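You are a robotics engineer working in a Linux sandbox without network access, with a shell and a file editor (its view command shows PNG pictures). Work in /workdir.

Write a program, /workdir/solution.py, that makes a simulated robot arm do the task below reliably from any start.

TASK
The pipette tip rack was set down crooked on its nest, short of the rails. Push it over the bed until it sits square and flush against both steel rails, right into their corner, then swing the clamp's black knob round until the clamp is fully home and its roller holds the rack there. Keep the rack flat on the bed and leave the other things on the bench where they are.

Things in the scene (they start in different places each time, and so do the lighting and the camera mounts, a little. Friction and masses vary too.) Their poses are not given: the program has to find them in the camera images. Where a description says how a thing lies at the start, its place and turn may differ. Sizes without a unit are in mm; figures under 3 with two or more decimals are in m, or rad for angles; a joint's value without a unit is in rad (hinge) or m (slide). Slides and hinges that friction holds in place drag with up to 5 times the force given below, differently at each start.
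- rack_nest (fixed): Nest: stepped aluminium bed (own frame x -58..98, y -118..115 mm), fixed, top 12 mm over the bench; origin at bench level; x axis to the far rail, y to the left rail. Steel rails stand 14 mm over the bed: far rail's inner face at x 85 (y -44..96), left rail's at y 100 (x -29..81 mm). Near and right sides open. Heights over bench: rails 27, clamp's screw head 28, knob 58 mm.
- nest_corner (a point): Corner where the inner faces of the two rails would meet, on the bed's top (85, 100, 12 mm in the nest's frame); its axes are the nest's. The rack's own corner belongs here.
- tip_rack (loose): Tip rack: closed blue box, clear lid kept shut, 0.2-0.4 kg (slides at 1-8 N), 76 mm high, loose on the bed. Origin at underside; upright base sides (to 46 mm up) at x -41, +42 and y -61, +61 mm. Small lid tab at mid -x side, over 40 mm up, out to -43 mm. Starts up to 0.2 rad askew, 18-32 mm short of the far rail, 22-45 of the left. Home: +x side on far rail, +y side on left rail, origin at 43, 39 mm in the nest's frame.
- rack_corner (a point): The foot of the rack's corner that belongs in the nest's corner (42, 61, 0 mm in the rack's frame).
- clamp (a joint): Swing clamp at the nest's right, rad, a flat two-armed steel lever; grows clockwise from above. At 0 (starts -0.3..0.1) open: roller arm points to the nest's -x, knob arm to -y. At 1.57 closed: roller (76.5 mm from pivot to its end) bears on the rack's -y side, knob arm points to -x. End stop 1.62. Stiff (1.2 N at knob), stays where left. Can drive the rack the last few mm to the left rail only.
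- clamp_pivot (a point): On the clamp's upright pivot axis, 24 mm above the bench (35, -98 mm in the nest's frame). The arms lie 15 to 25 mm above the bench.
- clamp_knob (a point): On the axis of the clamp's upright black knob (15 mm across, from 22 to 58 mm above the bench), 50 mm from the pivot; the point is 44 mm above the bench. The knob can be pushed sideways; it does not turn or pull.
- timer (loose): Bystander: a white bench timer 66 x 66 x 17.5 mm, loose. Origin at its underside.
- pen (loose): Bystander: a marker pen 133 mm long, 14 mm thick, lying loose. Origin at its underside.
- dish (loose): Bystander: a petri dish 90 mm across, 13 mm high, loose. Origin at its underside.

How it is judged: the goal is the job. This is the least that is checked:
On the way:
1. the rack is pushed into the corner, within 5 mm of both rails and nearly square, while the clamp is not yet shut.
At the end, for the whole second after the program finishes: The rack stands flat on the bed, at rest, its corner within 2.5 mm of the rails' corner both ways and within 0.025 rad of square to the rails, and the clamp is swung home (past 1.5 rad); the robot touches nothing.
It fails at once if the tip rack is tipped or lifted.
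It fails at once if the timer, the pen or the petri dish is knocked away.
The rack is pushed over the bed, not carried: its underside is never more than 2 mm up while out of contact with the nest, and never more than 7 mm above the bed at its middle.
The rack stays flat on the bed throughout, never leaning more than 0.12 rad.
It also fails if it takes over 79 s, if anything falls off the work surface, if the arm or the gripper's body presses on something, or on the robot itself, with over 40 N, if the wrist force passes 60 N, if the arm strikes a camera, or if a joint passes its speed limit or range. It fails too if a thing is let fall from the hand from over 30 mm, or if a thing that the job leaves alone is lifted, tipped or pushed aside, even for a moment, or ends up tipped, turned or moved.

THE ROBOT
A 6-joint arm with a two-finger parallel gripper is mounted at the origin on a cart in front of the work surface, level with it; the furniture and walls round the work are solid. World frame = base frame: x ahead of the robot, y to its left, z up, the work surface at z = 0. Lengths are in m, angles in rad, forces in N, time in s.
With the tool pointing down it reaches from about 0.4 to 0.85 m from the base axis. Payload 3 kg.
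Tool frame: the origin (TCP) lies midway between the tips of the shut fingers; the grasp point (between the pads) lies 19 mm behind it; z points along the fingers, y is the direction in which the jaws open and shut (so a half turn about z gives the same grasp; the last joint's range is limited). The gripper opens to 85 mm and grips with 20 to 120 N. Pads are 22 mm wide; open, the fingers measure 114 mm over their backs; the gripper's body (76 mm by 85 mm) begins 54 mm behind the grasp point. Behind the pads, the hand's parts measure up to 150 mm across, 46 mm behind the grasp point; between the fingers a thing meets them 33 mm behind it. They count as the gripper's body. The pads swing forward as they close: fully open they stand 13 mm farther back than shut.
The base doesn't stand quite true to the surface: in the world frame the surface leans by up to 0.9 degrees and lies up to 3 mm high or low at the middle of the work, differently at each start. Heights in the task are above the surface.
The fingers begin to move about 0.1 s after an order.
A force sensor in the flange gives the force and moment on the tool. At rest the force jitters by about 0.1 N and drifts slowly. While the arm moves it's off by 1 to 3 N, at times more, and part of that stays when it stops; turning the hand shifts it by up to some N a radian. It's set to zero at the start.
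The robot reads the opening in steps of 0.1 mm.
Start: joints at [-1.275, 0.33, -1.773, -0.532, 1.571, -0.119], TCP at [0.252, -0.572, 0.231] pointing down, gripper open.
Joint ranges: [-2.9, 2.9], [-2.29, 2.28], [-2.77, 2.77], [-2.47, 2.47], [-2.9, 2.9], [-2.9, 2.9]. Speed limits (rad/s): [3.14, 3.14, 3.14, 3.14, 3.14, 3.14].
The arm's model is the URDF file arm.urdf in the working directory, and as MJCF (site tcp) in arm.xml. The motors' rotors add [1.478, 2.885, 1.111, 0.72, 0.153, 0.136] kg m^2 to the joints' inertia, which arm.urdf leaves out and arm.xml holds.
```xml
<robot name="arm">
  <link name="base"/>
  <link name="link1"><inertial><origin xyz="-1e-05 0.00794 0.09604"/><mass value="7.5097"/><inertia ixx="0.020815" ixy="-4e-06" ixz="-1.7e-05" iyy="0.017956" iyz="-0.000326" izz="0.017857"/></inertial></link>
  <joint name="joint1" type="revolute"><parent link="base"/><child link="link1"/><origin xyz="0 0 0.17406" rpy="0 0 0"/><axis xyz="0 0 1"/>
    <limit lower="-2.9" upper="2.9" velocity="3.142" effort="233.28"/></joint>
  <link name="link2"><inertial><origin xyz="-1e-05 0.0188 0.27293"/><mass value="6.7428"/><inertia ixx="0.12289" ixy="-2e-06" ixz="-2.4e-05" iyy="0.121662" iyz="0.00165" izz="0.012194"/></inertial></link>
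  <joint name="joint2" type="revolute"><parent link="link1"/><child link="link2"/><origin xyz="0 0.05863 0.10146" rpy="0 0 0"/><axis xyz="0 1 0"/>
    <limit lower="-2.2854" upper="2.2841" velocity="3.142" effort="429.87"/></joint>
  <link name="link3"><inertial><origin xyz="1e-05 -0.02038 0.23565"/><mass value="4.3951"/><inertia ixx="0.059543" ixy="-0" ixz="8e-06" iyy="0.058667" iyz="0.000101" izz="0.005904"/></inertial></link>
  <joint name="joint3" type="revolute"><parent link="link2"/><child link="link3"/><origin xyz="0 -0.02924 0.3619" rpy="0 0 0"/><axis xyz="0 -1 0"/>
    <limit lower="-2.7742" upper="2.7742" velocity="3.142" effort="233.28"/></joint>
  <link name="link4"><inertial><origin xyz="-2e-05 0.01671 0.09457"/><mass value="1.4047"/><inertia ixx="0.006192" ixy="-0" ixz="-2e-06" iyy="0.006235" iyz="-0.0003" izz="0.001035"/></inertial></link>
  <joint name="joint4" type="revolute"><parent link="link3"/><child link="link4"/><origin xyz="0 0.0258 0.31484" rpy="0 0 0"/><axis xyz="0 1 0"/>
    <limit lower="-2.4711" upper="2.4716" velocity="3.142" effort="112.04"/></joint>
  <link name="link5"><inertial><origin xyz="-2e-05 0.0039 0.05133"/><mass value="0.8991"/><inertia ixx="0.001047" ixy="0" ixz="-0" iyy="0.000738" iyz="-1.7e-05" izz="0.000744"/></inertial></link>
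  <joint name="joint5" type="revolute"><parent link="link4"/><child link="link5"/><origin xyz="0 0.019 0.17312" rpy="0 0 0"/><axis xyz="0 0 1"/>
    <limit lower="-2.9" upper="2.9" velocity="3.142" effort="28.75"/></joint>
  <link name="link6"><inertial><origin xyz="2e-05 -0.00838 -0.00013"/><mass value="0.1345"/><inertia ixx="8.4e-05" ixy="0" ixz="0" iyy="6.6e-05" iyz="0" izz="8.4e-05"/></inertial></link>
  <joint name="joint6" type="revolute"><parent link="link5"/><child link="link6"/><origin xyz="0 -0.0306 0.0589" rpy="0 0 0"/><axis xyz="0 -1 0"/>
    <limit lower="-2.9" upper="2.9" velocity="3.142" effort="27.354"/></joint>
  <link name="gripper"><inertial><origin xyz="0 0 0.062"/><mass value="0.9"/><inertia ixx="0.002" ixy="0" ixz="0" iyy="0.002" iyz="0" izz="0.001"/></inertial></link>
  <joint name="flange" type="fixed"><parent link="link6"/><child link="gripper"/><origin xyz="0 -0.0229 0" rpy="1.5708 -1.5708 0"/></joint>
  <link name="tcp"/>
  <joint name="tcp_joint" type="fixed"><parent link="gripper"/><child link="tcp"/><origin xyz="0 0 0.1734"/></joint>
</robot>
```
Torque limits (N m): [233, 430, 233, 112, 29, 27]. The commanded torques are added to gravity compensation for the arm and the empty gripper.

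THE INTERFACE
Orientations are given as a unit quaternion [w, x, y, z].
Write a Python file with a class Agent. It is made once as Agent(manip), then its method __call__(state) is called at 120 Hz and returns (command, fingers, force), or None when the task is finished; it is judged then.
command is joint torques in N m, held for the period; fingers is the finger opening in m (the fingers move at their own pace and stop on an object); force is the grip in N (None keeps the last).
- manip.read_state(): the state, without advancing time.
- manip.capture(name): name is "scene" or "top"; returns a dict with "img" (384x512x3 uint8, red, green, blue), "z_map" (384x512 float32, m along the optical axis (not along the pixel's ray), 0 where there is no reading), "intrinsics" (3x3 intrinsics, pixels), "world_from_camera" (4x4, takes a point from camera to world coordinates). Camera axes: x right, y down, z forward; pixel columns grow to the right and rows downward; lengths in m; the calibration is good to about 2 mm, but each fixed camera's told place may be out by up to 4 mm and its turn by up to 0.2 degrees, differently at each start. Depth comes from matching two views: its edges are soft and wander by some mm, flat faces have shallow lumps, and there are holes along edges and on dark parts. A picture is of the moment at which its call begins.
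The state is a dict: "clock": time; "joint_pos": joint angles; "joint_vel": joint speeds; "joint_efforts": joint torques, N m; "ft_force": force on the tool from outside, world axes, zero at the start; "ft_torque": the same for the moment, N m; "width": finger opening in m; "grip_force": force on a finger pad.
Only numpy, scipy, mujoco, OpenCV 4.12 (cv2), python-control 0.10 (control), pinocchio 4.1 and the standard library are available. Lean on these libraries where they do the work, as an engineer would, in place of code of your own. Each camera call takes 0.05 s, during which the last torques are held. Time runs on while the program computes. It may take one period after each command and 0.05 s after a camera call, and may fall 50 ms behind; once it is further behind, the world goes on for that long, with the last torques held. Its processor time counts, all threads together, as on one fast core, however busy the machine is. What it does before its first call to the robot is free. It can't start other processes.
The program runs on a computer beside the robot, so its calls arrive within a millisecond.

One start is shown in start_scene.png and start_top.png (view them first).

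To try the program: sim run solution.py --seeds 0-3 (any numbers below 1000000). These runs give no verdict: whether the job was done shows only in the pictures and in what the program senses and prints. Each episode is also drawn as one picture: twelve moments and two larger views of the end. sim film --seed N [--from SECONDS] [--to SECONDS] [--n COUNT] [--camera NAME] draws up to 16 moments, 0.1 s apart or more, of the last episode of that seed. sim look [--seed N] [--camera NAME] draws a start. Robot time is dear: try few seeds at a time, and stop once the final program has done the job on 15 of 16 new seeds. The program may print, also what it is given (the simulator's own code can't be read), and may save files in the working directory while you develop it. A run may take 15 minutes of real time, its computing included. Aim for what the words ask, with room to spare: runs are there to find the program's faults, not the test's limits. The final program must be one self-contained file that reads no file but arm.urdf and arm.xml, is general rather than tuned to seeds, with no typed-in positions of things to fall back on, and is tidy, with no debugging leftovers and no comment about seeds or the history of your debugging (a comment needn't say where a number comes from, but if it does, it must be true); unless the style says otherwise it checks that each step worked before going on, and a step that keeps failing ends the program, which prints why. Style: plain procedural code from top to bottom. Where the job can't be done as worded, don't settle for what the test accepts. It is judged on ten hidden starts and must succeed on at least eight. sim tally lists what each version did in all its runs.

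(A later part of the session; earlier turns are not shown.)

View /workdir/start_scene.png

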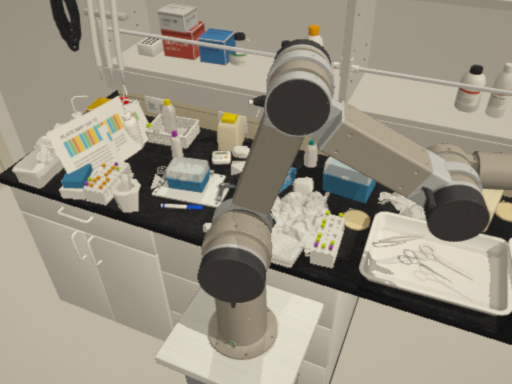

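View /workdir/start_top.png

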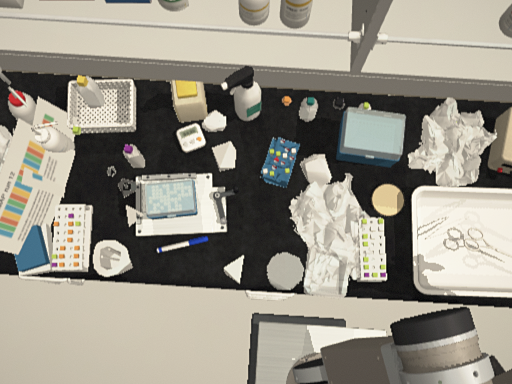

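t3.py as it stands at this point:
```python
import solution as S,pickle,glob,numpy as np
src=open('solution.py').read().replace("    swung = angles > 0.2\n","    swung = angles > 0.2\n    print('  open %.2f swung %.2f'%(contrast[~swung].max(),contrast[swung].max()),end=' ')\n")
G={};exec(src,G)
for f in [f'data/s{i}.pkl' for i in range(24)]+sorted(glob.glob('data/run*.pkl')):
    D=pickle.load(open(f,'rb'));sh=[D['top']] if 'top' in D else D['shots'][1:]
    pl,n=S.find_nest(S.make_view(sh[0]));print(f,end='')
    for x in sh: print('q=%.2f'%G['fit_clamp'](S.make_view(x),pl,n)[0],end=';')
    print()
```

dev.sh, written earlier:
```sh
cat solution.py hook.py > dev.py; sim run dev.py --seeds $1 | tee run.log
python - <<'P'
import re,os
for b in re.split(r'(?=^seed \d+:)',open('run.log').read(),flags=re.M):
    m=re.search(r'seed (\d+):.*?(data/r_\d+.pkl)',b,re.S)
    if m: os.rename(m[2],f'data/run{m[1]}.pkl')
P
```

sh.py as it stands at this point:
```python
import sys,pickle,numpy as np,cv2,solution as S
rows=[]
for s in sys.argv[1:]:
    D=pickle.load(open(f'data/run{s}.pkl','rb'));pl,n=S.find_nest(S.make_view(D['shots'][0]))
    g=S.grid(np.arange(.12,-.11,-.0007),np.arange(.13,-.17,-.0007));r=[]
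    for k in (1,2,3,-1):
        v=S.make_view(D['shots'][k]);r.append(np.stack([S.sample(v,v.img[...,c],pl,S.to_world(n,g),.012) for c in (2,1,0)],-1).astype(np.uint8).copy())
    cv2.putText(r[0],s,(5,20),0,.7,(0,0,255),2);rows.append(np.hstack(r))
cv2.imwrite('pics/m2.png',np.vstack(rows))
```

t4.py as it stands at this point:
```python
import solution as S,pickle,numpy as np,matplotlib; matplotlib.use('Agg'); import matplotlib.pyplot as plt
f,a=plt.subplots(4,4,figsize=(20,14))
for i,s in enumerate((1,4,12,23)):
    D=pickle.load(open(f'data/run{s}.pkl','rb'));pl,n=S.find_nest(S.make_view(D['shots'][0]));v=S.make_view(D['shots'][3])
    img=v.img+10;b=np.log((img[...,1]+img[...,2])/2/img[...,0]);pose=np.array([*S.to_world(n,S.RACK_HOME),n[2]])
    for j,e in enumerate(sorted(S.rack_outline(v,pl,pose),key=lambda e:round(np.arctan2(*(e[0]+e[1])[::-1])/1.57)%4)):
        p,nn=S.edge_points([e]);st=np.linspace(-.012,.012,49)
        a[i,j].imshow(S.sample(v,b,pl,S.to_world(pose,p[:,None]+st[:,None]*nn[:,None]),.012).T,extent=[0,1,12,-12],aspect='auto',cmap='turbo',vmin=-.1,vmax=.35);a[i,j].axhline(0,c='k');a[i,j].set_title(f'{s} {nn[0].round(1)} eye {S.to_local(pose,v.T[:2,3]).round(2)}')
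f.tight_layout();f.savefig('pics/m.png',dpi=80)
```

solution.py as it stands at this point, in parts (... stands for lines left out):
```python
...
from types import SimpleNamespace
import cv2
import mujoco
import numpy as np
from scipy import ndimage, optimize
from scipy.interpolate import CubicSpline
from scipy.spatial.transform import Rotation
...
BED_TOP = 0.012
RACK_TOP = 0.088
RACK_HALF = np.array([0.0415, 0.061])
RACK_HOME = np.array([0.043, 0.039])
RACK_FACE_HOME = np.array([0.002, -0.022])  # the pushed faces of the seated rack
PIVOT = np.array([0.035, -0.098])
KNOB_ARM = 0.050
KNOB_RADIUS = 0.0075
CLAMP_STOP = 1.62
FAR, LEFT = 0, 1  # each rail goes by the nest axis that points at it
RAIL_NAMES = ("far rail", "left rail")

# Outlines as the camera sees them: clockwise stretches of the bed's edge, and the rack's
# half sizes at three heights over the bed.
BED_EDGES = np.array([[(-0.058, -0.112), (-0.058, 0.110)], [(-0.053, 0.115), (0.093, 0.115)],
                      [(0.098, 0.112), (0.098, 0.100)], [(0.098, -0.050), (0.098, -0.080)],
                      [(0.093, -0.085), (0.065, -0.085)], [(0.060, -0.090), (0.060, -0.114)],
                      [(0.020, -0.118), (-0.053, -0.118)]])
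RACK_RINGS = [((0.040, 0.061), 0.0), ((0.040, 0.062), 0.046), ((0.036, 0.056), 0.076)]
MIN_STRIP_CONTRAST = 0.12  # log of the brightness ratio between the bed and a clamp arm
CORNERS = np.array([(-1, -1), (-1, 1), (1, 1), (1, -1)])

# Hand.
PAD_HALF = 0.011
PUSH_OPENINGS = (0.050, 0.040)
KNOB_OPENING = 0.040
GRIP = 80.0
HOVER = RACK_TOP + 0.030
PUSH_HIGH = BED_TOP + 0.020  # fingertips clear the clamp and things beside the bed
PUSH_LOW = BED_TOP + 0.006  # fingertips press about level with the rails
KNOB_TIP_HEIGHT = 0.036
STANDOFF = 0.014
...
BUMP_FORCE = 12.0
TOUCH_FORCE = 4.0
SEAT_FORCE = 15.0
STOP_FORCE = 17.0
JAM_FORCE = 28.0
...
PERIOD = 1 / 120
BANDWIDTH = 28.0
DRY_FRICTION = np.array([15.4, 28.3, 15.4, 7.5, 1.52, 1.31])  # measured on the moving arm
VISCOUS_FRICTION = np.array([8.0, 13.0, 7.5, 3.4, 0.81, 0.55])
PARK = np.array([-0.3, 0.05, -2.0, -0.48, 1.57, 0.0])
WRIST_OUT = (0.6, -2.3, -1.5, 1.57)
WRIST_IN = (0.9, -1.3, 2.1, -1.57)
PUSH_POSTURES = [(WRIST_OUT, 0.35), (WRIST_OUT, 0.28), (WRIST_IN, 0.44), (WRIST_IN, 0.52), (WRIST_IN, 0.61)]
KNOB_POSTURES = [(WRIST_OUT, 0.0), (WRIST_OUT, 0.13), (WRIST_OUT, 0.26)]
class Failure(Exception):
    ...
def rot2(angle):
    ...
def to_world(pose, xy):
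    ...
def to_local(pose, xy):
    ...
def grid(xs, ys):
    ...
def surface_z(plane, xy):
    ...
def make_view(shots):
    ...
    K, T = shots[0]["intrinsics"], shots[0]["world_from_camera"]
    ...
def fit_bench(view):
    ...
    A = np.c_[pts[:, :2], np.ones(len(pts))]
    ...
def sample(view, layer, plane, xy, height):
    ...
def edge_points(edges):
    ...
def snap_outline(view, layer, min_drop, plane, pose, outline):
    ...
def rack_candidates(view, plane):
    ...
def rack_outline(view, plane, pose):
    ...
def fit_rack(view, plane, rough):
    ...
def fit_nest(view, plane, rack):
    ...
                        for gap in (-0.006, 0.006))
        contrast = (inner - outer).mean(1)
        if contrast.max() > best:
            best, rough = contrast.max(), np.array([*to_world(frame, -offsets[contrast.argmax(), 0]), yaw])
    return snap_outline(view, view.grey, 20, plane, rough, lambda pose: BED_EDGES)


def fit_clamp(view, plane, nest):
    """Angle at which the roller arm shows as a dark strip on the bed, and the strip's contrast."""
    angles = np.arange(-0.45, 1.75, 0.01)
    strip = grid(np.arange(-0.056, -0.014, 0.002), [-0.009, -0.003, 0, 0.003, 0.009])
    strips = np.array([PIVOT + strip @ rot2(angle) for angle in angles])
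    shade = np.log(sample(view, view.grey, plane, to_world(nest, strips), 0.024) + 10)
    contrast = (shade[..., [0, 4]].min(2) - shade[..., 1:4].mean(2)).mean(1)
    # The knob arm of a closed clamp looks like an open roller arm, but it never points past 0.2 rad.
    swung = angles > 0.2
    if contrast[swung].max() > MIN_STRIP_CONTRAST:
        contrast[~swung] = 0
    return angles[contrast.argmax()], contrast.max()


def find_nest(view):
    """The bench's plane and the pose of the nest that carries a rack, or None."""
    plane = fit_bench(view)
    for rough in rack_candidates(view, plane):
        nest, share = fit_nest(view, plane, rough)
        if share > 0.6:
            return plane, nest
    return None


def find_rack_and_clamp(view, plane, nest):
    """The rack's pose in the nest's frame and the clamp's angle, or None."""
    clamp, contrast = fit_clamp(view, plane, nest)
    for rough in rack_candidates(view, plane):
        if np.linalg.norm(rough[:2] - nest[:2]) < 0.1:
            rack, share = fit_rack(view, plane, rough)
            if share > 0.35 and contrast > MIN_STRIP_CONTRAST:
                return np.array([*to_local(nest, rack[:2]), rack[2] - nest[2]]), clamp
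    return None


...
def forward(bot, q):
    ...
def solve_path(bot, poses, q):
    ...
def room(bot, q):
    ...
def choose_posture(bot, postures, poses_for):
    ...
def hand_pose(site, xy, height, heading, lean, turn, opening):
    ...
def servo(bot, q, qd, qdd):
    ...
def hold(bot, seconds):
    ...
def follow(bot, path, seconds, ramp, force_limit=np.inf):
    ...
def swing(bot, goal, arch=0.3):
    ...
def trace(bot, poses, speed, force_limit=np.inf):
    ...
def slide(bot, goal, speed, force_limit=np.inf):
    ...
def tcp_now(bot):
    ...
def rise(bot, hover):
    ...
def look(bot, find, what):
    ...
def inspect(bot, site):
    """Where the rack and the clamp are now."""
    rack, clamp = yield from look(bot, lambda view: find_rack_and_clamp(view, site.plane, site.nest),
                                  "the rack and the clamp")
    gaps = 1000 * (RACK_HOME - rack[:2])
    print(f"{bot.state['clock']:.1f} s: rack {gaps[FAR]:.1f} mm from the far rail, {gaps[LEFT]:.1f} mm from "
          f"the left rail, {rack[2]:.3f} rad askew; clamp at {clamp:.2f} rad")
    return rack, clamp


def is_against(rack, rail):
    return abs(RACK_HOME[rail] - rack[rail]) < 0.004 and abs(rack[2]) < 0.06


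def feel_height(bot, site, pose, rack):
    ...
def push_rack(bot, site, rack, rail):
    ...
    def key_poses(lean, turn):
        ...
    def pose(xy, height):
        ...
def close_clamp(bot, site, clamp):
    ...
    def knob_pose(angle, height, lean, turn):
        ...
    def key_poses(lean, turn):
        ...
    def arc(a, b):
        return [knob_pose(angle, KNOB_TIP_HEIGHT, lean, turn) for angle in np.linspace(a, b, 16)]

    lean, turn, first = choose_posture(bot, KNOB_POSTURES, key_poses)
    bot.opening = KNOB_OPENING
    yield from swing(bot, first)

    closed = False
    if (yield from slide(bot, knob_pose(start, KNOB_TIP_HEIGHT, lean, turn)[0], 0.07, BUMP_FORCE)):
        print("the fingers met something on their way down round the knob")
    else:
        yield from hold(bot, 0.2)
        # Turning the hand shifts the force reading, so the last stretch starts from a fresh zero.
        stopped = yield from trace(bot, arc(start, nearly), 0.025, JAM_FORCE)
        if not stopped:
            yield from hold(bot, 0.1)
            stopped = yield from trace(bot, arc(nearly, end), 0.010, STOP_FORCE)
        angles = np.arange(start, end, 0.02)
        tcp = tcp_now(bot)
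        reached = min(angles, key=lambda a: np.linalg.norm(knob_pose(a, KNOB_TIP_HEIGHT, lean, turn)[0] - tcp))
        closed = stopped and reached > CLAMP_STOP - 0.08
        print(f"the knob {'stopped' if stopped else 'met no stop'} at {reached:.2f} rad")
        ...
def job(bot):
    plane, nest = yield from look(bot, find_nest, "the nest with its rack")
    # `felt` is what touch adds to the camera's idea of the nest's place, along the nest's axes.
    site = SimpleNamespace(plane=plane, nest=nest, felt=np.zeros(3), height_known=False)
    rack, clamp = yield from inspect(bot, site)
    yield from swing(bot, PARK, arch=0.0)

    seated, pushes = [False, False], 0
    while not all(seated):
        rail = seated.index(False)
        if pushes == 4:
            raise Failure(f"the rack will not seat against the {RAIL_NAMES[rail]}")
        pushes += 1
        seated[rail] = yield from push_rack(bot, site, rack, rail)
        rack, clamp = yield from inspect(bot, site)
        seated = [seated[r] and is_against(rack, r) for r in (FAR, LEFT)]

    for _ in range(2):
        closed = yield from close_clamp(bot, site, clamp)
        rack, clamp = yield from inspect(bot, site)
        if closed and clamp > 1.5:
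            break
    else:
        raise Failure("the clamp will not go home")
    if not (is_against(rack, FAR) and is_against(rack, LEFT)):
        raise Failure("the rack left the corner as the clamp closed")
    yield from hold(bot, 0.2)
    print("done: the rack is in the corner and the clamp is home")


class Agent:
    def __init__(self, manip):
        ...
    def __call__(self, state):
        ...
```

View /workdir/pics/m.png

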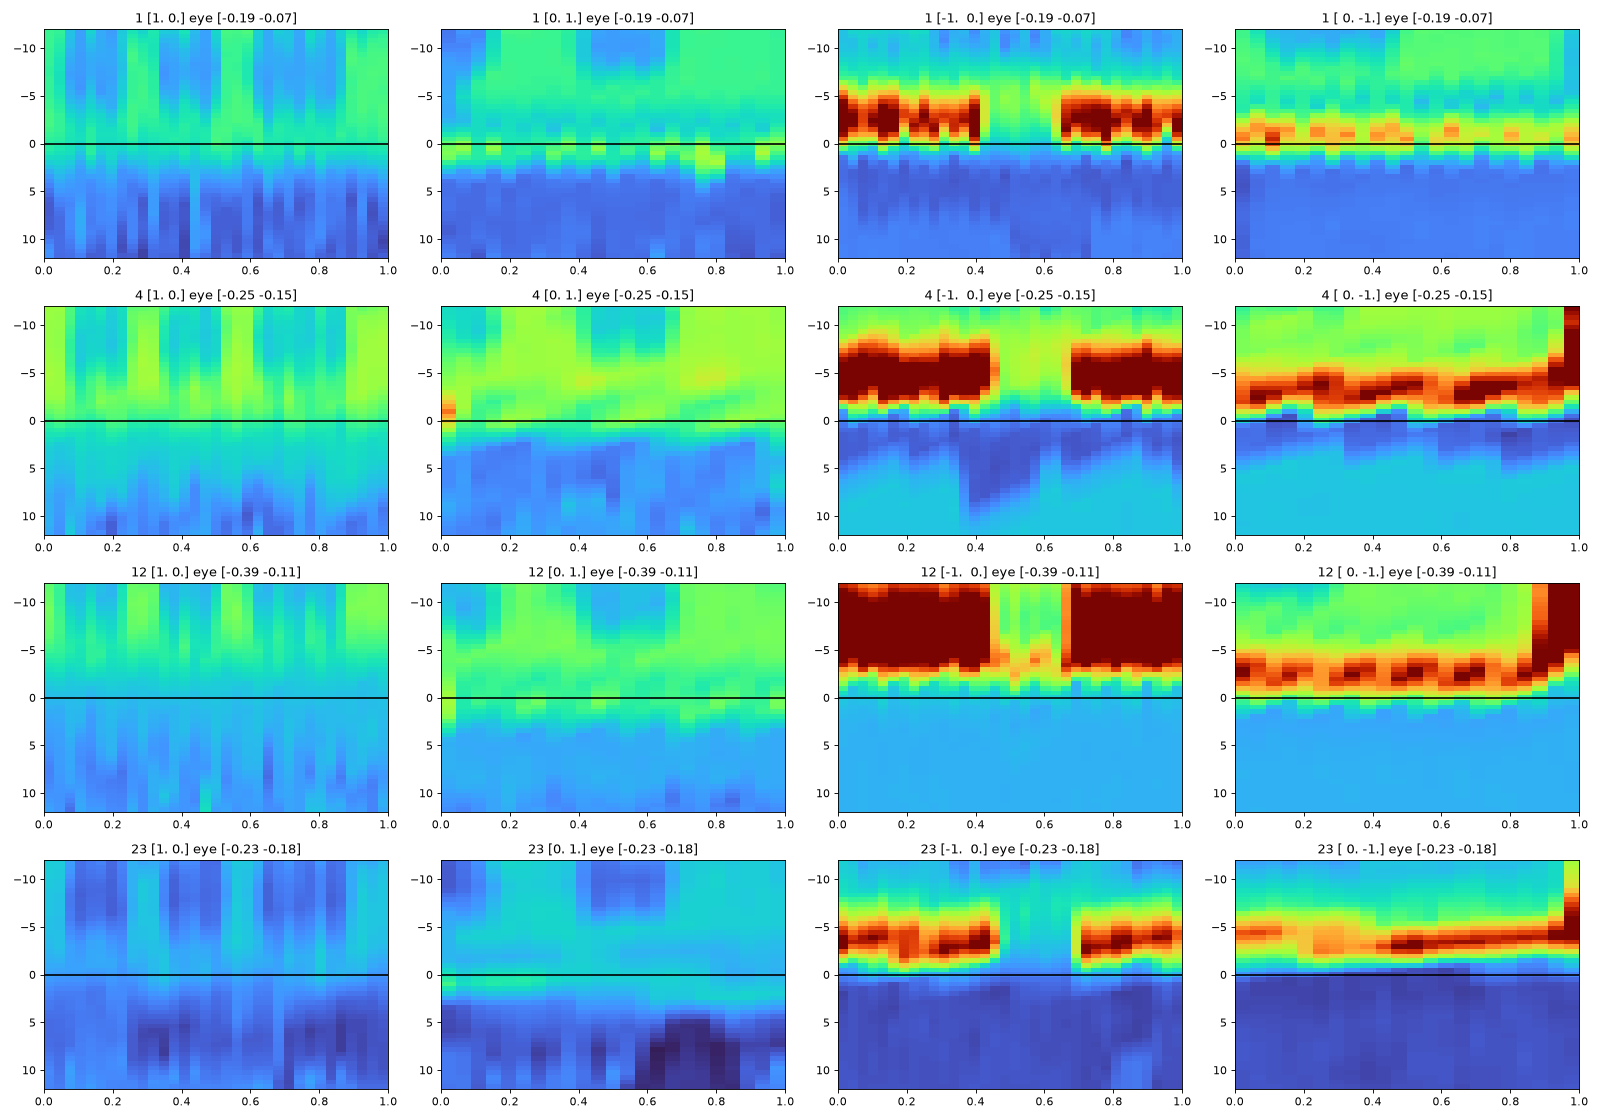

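```bash
cd /workdir; cat > t5.py <<'E'
import solution as S,pickle,glob,numpy as np
from scipy.optimize import least_squares
np.set_printoptions(precision=1,suppress=True,linewidth=150)
obs=[]
def meas(v,pl,pose,seated):
    img=v.img+10;b=np.log((img[...,1]+img[...,2])/2/img[...,0]);o=[]
    for ax,sg in((0,1),(0,-1),(1,1),(1,-1)):
        al=np.linspace(-.7,.7,30)*S.RACK_HALF[1-ax]
        e=[e for e in S.rack_outline(v,pl,pose) if abs(e[0][ax]-e[1][ax])<1e-3 and e[0][ax]*sg>0][0]
        st=e[0][ax]+sg*np.linspace(-.006,.006,49);P=np.zeros((30,49,2));P[...,ax]=st;P[...,1-ax]=al[:,None]
        pr=S.sample(v,b,pl,S.to_world(pose,P),.012).mean(0);d=pr[:-12]-pr[12:];w=np.maximum(d-.7*d.max(),0);o.append(w@st[6:-6]/w.sum())
    obs.append((S.to_local(pose,v.T[:2,3]),v.T[2,3]-.012,np.array(o),seated))
for f in [f'data/s{i}.pkl' for i in range(24)]:
    v=S.make_view(pickle.load(open(f,'rb'))['top']);pl,n=S.find_nest(v);r,_=S.find_rack_and_clamp(v,pl,n);meas(v,pl,np.array([*S.to_world(n,r[:2]),r[2]+n[2]]),0)
for f in glob.glob('data/run*.pkl'):
    D=pickle.load(open(f,'rb'));pl,n=S.find_nest(S.make_view(D['shots'][0]));meas(S.make_view(D['shots'][3]),pl,np.array([*S.to_world(n,S.RACK_HOME),n[2]]),1)
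def res(p,show=0):
    R=[]
    for eye,H,o,se in obs:
        rings=np.array([eye+(S.CORNERS*p[3*k:3*k+2]/1e3+p[9:11]/1e3-eye)*H/(H-p[3*k+2]/1e3) for k in range(3)]).reshape(-1,2)
        d=(o-[rings[:,0].max(),rings[:,0].min(),rings[:,1].max(),rings[:,1].min()])*1e3
        r=list(3*d) if se else [d[0]-d[1],d[2]-d[3]];R+=r
        if show:print(se,np.array(r))
    return np.r_[R,(p-p0)*[.1,.1,.02,.1,.1,1,.1,.1,1,1,1]]
p0=np.array([40,61,10,41,62,46,36,56,76,0,0.]);r=least_squares(res,p0,loss='soft_l1');res(r.x,1);print(r.x)
E
python t5.py
```

```text
0 [0.2 0.1]
0 [-0.1  0.4]
0 [-0.6 -0.9]
0 [0.1 0.5]
0 [0.5 0.4]
0 [-0.7 -0.8]
0 [0.3 0.3]
0 [0.2 0.3]
0 [-1.8 -0.8]
0 [ 0.3 -0.9]
0 [-0.4 -2.7]
0 [-0.5 -0.8]
0 [-0.4 -0.2]
0 [-1.  -0.9]
0 [-1.  -0.3]
0 [-0.7 -2. ]
0 [ 1.  -0.3]
0 [ 0.6 -0.3]
0 [-1.2 -0.1]
0 [-0.7 -0.8]
0 [1.7 1. ]
0 [0.9 0.4]
0 [-1.1 -0.3]
0 [-0.2  1.4]
1 [-0.5  0.1 -1.6 -0.8]
1 [ 1.5 -0.3  2.3 -1.2]
1 [-0.2 -1.   0.7  1.3]
1 [ 1.3 -0.2  1.4 -1. ]
[38.9 60.8 12.4 44.1 63.4 45.2 32.7 55.4 76.  -0.7  0.7]
```

```bash
cd /workdir; python - <<'E'
s=open('solution.py').read()
def rep(a,b):
    global s
    assert s.count(a)==1,a
    s=s.replace(a,b)
rep('''and the rack's
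# half sizes at three heights over the bed.''','''and the apparent
# half sizes of the rack's blue tint at three heights over the bed, fitted to pictures.''')
rep('[((0.040, 0.061), 0.0), ((0.040, 0.062), 0.046), ((0.036, 0.056), 0.076)]','[((0.039, 0.0605), 0.012), ((0.044, 0.0635), 0.046), ((0.033, 0.0555), 0.076)]')
rep(s[s.index('def fit_clamp'):s.index('def find_nest')],'''def fit_clamp(view, plane, nest, span):
    """Angle within a span at which the clamp's arms show as dark strips on the bed, and their contrast."""
    def contrast(angles, length):
        strip = grid(np.arange(-length, -0.014, 0.002), [-0.009, -0.003, 0, 0.003, 0.009])
        strips = np.array([PIVOT + strip @ rot2(angle) for angle in angles])
        shade = np.log(sample(view, view.grey, plane, to_world(nest, strips), 0.024) + 10)
        return shade[..., [0, 4]].mean((1, 2)) - shade[..., 1:4].mean((1, 2))

    angles = np.arange(*span, 0.01)
    # The knob arm counts only once it has swung in over the bed.
    score = contrast(angles, 0.056) + (angles > 1.0) * contrast(angles - np.pi / 2, 0.040)
    return angles[score.argmax()], score.max()


''')
rep('''MIN_STRIP_CONTRAST = 0.12  # log of the brightness ratio between the bed and a clamp arm
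''','')
rep('contrast > MIN_STRIP_CONTRAST:','contrast > 0.12:')
rep('def find_rack_and_clamp(view, plane, nest):','def find_rack_and_clamp(view, plane, nest, clamp_span):')
rep('fit_clamp(view, plane, nest)\n','fit_clamp(view, plane, nest, clamp_span)\n')
rep('''    rack, clamp = yield from look(bot, lambda view: find_rack_and_clamp(view, site.plane, site.nest),
                                  "the rack and the clamp")''','''    rack, clamp = yield from look(
        bot, lambda view: find_rack_and_clamp(view, site.plane, site.nest, site.clamp_span), "the rack and the clamp")''')
rep('CLAMP_STOP = 1.62\n','CLAMP_STOP = 1.62\nCLAMP_OPEN_SPAN = (-0.4, 0.2)\n')
rep('''height_known=False)''','''height_known=False,
                           clamp_span=CLAMP_OPEN_SPAN)''')
rep('''        print(f"the knob {''','''        site.clamp_span = (reached - 0.5 if stopped else CLAMP_OPEN_SPAN[0], CLAMP_STOP + 0.1)
        print(f"the knob {''')
rep('< 0.004 and abs(rack[2]) < 0.06','< 0.0035 and abs(rack[2]) < 0.04')
open('solution.py','w').write(s)
E
cat > t3.py <<'E'
import solution as S,pickle,glob,numpy as np,sys
np.set_printoptions(precision=1,suppress=True)
fr=S.fit_rack
def f2(*a):
    global sh_; r=fr(*a);sh_=r[1];return r
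S.fit_rack=f2
for f in [f'data/s{i}.pkl' for i in range(24)]*(len(sys.argv)<2)+sorted(glob.glob('data/run*.pkl')):
    D=pickle.load(open(f,'rb'));sh=[D['top']] if 'top' in D else D['shots'][1:]
    pl,n=S.find_nest(S.make_view(sh[0]));print(f,end=' ')
    for k,x in enumerate(sh):
        v=S.make_view(x);sp=(-.4,.2) if k<3 else (-.4,1.72);r,q=S.find_rack_and_clamp(v,pl,n,sp);print((r-[.043,.039,0])*1e3,'%.2f q=%.2f %.2f'%(sh_,*S.fit_clamp(v,pl,n,sp)),end='; ')
    print()
E
python t3.py
```

```text
data/s0.pkl [-18.8 -30.1  76.4] 1.00 q=-0.14 0.85; 
data/s1.pkl [-27.7 -35.  -37.5] 1.00 q=-0.04 0.70; 
data/s2.pkl [ -23.6  -28.7 -183.7] 1.00 q=-0.21 0.48; 
data/s3.pkl [ -31.9  -35.2 -139.1] 1.00 q=-0.02 0.86; 
data/s4.pkl [-35.9 -14.2 -15.7] 0.99 q=0.06 0.80; 
data/s5.pkl [-17.5 -20.4  44.2] 0.90 q=-0.23 0.57; 
data/s6.pkl [-32.3 -29.2 187.6] 1.00 q=-0.22 0.59; 
data/s7.pkl [-28.7 -25.5 125.7] 1.00 q=0.00 0.84; 
data/s8.pkl [-21.  -36.5 -50.6] 0.99 q=-0.21 0.60; 
data/s9.pkl [-37.4 -28.  172.2] 1.00 q=-0.21 0.60; 
data/s10.pkl [-29.3 -28.7 120.7] 0.92 q=0.04 0.77; 
data/s11.pkl [ -30.1  -23.5 -153.2] 0.98 q=0.06 0.52; 
data/s12.pkl [-20.6 -34.9 117.7] 1.00 q=-0.02 0.84; 
data/s13.pkl [-21.9 -33.7 -13.3] 1.00 q=-0.12 0.82; 
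data/s14.pkl [-24.5 -31.8  89.9] 1.00 q=-0.09 0.93; 
data/s15.pkl [-25.2 -35.9  69.4] 0.90 q=-0.06 0.64; 
data/s16.pkl [ -27.   -28.5 -165.8] 1.00 q=0.01 0.87; 
data/s17.pkl [-30.4 -37.1  42.3] 1.00 q=-0.02 0.85; 
data/s18.pkl [-22.5 -45.7 -63.8] 0.97 q=-0.11 0.87; 
data/s19.pkl [-28.5 -28.7  15.7] 1.00 q=-0.16 0.86; 
data/s20.pkl [ -27.4  -23.  -146.8] 0.95 q=-0.14 0.53; 
data/s21.pkl [-33.8 -42.8 253.8] 1.00 q=-0.07 0.67; 
data/s22.pkl [-25.6 -26.7  33.9] 1.00 q=-0.14 0.72; 
data/s23.pkl [ -22.5  -24.8 -116. ] 1.00 q=-0.02 0.91; 
data/run1.pkl [-27.7 -35.  -37.5] 1.00 q=-0.04 0.70; [ -0.5 -34.3   1.2] 0.99 q=-0.04 0.69; [-0.7  0.7  0.2] 1.00 q=-0.04 0.69; [-0.7  0.6  1. ] 1.00 q=1.62 1.33; 
data/run12.pkl [-20.6 -34.9 117.8] 1.00 q=-0.02 0.84; [ -0.9 -38.7   0.2] 1.00 q=-0.02 0.84; [-1.   1.  -2.2] 1.00 q=-0.02 0.84; [-1.   1.  -1.7] 1.00 q=1.56 1.00; [-0.9  1.  -1.2] 1.00 q=1.56 1.00; 
data/run23.pkl [ -22.4  -24.8 -115.5] 1.00 q=-0.02 0.91; [ -0.8 -22.   -4.3] 0.99 q=-0.02 0.94; [-0.8  0.8  3.5] 0.98 q=-0.01 0.92; [-0.8  0.8  4. ] 0.99 q=1.62 1.73; 
data/run4.pkl [-35.9 -14.2 -15.7] 0.99 q=0.06 0.80; [ -0.9 -14.1  -2.3] 1.00 q=0.06 0.80; [-0.9  0.3  1.2] 1.00 q=0.06 0.80; [-0.9  0.2  1.1] 1.00 q=1.61 1.62;
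```

```bash
cd /workdir; python - <<'E'
s=open('solution.py').read()
def rep(a,b):
    global s
    assert s.count(a)==1,a
    s=s.replace(a,b)
rep('''    # The knob arm counts only once it has swung in over the bed.
    score = contrast(angles, 0.056) + (angles > 1.0) * contrast(angles - np.pi / 2, 0.040)
''','''    roller_arm, knob_arm = contrast(angles, 0.056), contrast(angles - np.pi / 2, 0.040)
    # The knob arm counts only once it has swung in over the bed, and only to back up a roller arm.
    score = roller_arm + (angles > 1.0) * np.minimum(knob_arm, 2 * roller_arm)
''')
rep('< 0.0035 and abs(rack[2]) < 0.04','< 0.0025 and abs(rack[2]) < 0.025')
rep('share > 0.35','share > 0.5')
open('solution.py','w').write(s)
E
cat > res.py <<'E'
import sys,pickle,numpy as np,matplotlib; matplotlib.use('Agg'); import matplotlib.pyplot as plt, solution as S, mujoco
from scipy.signal import savgol_filter as sg
bot=S.Agent(None).bot;ss=sys.argv[1:];f,a=plt.subplots(len(ss),2,figsize=(22,3*len(ss)))
for k,s in enumerate(ss):
    L=np.array(pickle.load(open(f'data/run{s}.pkl','rb'))['log']);q=L[:,1:7];v=sg(q,21,3,1,1/120,axis=0);ac=sg(q,21,3,2,1/120,axis=0);tau=sg(L[:,17:23],21,3,axis=0);r=[]
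    for i in range(len(q)):
        bot.data.qpos[:]=q[i];bot.data.qvel[:]=v[i];bot.data.qacc[:]=ac[i];mujoco.mj_inverse(bot.model,bot.data);r.append(tau[i]-bot.data.qfrc_inverse)
    r=np.array(r)-S.DRY_FRICTION*np.sign(v)-S.VISCOUS_FRICTION*v;r[abs(v)<.012]=np.nan
    a[k,0].plot(L[:,0],r[:,:5]);a[k,0].set_ylim(-10,10);a[k,0].set_ylabel(s);a[k,1].plot(L[:,0],L[:,13:16])
f.tight_layout();f.savefig('pics/m.png',dpi=85)
E
bash dev.sh 12,21,0,2,13,8 | grep -v 'drawn\|data/'; python sh.py 12 21 0 2 13 8; python res.py 12 21 0 2 13 8 23
```

View /workdir/pics/m2.png

View /workdir/pics/m.png

```text
seed 12: ran (42.48 s, 0.33 s of it while the program computed)
  peaks (forces smoothed over 0.04 s; joint_speed as a share of its limit): {'wrist_N': 19.96, 'joint_speed': 0.54}
  printed:
    0.7 s: rack 20.6 mm from the far rail, 34.9 mm from the left rail, 0.118 rad askew; clamp at -0.02 rad
    posture 0.35 3.14 [ 0.54  0.68 -2.16 -1.61  1.48  0.26]
    push to the far rail stopped +0.8 mm from the expected place
    16.6 s: rack 0.9 mm from the far rail, 38.7 mm from the left rail, -0.000 rad askew; clamp at -0.02 rad
    posture 0.35 0.0 [ 0.22  0.51 -2.   -0.93  1.92  1.53]
    push to the left rail stopped +0.9 mm from the expected place
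    28.1 s: rack 0.9 mm from the far rail, -1.0 mm from the left rail, -0.001 rad askew; clamp at -0.02 rad
    posture 0.0 0.0 [ 0.25  0.48 -2.01 -0.93  1.57 -1.86]
    the knob stopped at 1.61 rad
    41.0 s: rack 0.9 mm from the far rail, -1.0 mm from the left rail, -0.001 rad askew; clamp at 1.61 rad
    done: the rack is in the corner and the clamp is home
seed 21: ran (44.35 s, 0.32 s of it while the program computed)
  peaks (forces smoothed over 0.04 s; joint_speed as a share of its limit): {'wrist_N': 19.25, 'joint_speed': 0.54}
  printed:
    0.7 s: rack 33.8 mm from the far rail, 42.7 mm from the left rail, 0.254 rad askew; clamp at -0.07 rad
    posture 0.28 3.14 [ 0.73  0.5  -2.43 -1.58  1.4   0.65]
    push to the far rail stopped -2.3 mm from the expected place
    17.7 s: rack 0.1 mm from the far rail, 49.6 mm from the left rail, 0.002 rad askew; clamp at -0.07 rad
    posture 0.35 0.0 [ 0.3   0.34 -2.51 -1.37  1.91  1.83]
    push to the left rail stopped -2.7 mm from the expected place
    30.0 s: rack 0.0 mm from the far rail, 1.1 mm from the left rail, -0.005 rad askew; clamp at -0.07 rad
    posture 0.13 0.0 [ 0.41  0.23 -2.46 -1.11  1.44 -1.54]
    the knob stopped at 1.60 rad
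    42.9 s: rack -0.0 mm from the far rail, 1.2 mm from the left rail, -0.005 rad askew; clamp at 1.61 rad
    done: the rack is in the corner and the clamp is home
seed 0: ran (44.53 s, 0.35 s of it while the program computed)
  peaks (forces smoothed over 0.04 s; joint_speed as a share of its limit): {'wrist_N': 23.41, 'joint_speed': 0.54}
  printed:
    0.7 s: rack 18.8 mm from the far rail, 30.1 mm from the left rail, 0.076 rad askew; clamp at -0.13 rad
    posture 0.61 0.0 [ 0.46  0.68 -1.25  2.17 -1.52  0.07]
    push to the far rail stopped -0.9 mm from the expected place
    18.6 s: rack 1.1 mm from the far rail, 33.0 mm from the left rail, -0.000 rad askew; clamp at -0.13 rad
    posture 0.35 0.0 [ 0.08  0.21 -2.39 -0.93  1.91  1.26]
    push to the left rail stopped +2.9 mm from the expected place
    29.7 s: rack 1.1 mm from the far rail, 0.2 mm from the left rail, -0.002 rad askew; clamp at -0.13 rad
    posture 0.13 0.0 [ 0.16  0.31 -2.47 -1.28  1.46 -2.17]
    the knob stopped at 1.60 rad
    43.0 s: rack 1.1 mm from the far rail, 0.2 mm from the left rail, -0.001 rad askew; clamp at 1.60 rad
    done: the rack is in the corner and the clamp is home
seed 2: ran (43.32 s, 0.37 s of it while the program computed)
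  peaks (forces smoothed over 0.04 s; joint_speed as a share of its limit): {'wrist_N': 18.94, 'joint_speed': 0.54}
  printed:
    0.7 s: rack 23.6 mm from the far rail, 28.7 mm from the left rail, -0.184 rad askew; clamp at -0.21 rad
    posture 0.35 0.0 [ 0.81  0.59 -2.31 -1.59  1.34 -2.44]
    push to the far rail stopped -2.7 mm from the expected place
    17.8 s: rack 1.1 mm from the far rail, 23.2 mm from the left rail, -0.001 rad askew; clamp at -0.21 rad
    posture 0.35 0.0 [ 0.43  0.43 -2.41 -1.39  1.9   1.94]
    push to the left rail stopped +0.3 mm from the expected place
    28.8 s: rack 1.2 mm from the far rail, 0.3 mm from the left rail, -0.004 rad askew; clamp at -0.21 rad
    posture 0.0 0.0 [ 0.43  0.29 -2.38 -1.1   1.57 -1.68]
    the knob stopped at 1.60 rad
    41.8 s: rack 1.2 mm from the far rail, 0.2 mm from the left rail, -0.003 rad askew; clamp at 1.59 rad
    done: the rack is in the corner and the clamp is home
seed 13: ran (43.58 s, 0.35 s of it while the program computed)
  peaks (forces smoothed over 0.04 s; joint_speed as a share of its limit): {'wrist_N': 20.84, 'joint_speed': 0.54}
  printed:
    0.7 s: rack 21.9 mm from the far rail, 33.7 mm from the left rail, -0.014 rad askew; clamp at -0.12 rad
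    posture 0.28 3.14 [ 0.63  0.46 -2.47 -1.61  1.44  0.47]
    push to the far rail stopped +0.3 mm from the expected place
    17.4 s: rack 1.4 mm from the far rail, 33.5 mm from the left rail, 0.003 rad askew; clamp at -0.12 rad
    posture 0.35 0.0 [ 0.23  0.31 -2.47 -1.24  1.92  1.66]
    push to the left rail stopped +3.7 mm from the expected place
    28.9 s: rack 1.5 mm from the far rail, 0.1 mm from the left rail, 0.004 rad askew; clamp at -0.12 rad
    posture 0.13 0.0 [ 0.32  0.27 -2.45 -1.18  1.44 -1.77]
    the knob stopped at 1.59 rad
    42.1 s: rack 1.5 mm from the far rail, 0.1 mm from the left rail, 0.004 rad askew; clamp at 1.62 rad
    done: the rack is in the corner and the clamp is home
seed 8: ran (43.66 s, 0.19 s of it while the program computed)
  peaks (forces smoothed over 0.04 s; joint_speed as a share of its limit): {'wrist_N': 17.44, 'joint_speed': 0.54}
  printed:
    0.6 s: rack 21.0 mm from the far rail, 36.5 mm from the left rail, -0.050 rad askew; clamp at -0.21 rad
    posture 0.28 3.14 [ 0.7   0.53 -2.36 -1.57  1.47  0.37]
    push to the far rail stopped +3.8 mm from the expected place
    17.4 s: rack -0.2 mm from the far rail, 34.5 mm from the left rail, 0.003 rad askew; clamp at -0.21 rad
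    posture 0.35 0.0 [ 0.35  0.39 -2.28 -1.11  1.92  1.61]
    push to the left rail stopped +3.0 mm from the expected place
    28.9 s: rack 0.3 mm from the far rail, 0.7 mm from the left rail, -0.009 rad askew; clamp at -0.21 rad
    posture 0.0 0.0 [ 0.37  0.36 -2.26 -1.05  1.57 -1.97]
    the knob stopped at 1.60 rad
    42.2 s: rack 0.1 mm from the far rail, 0.7 mm from the left rail, -0.011 rad askew; clamp at 1.61 rad
    done: the rack is in the corner and the clamp is home
6 run
```

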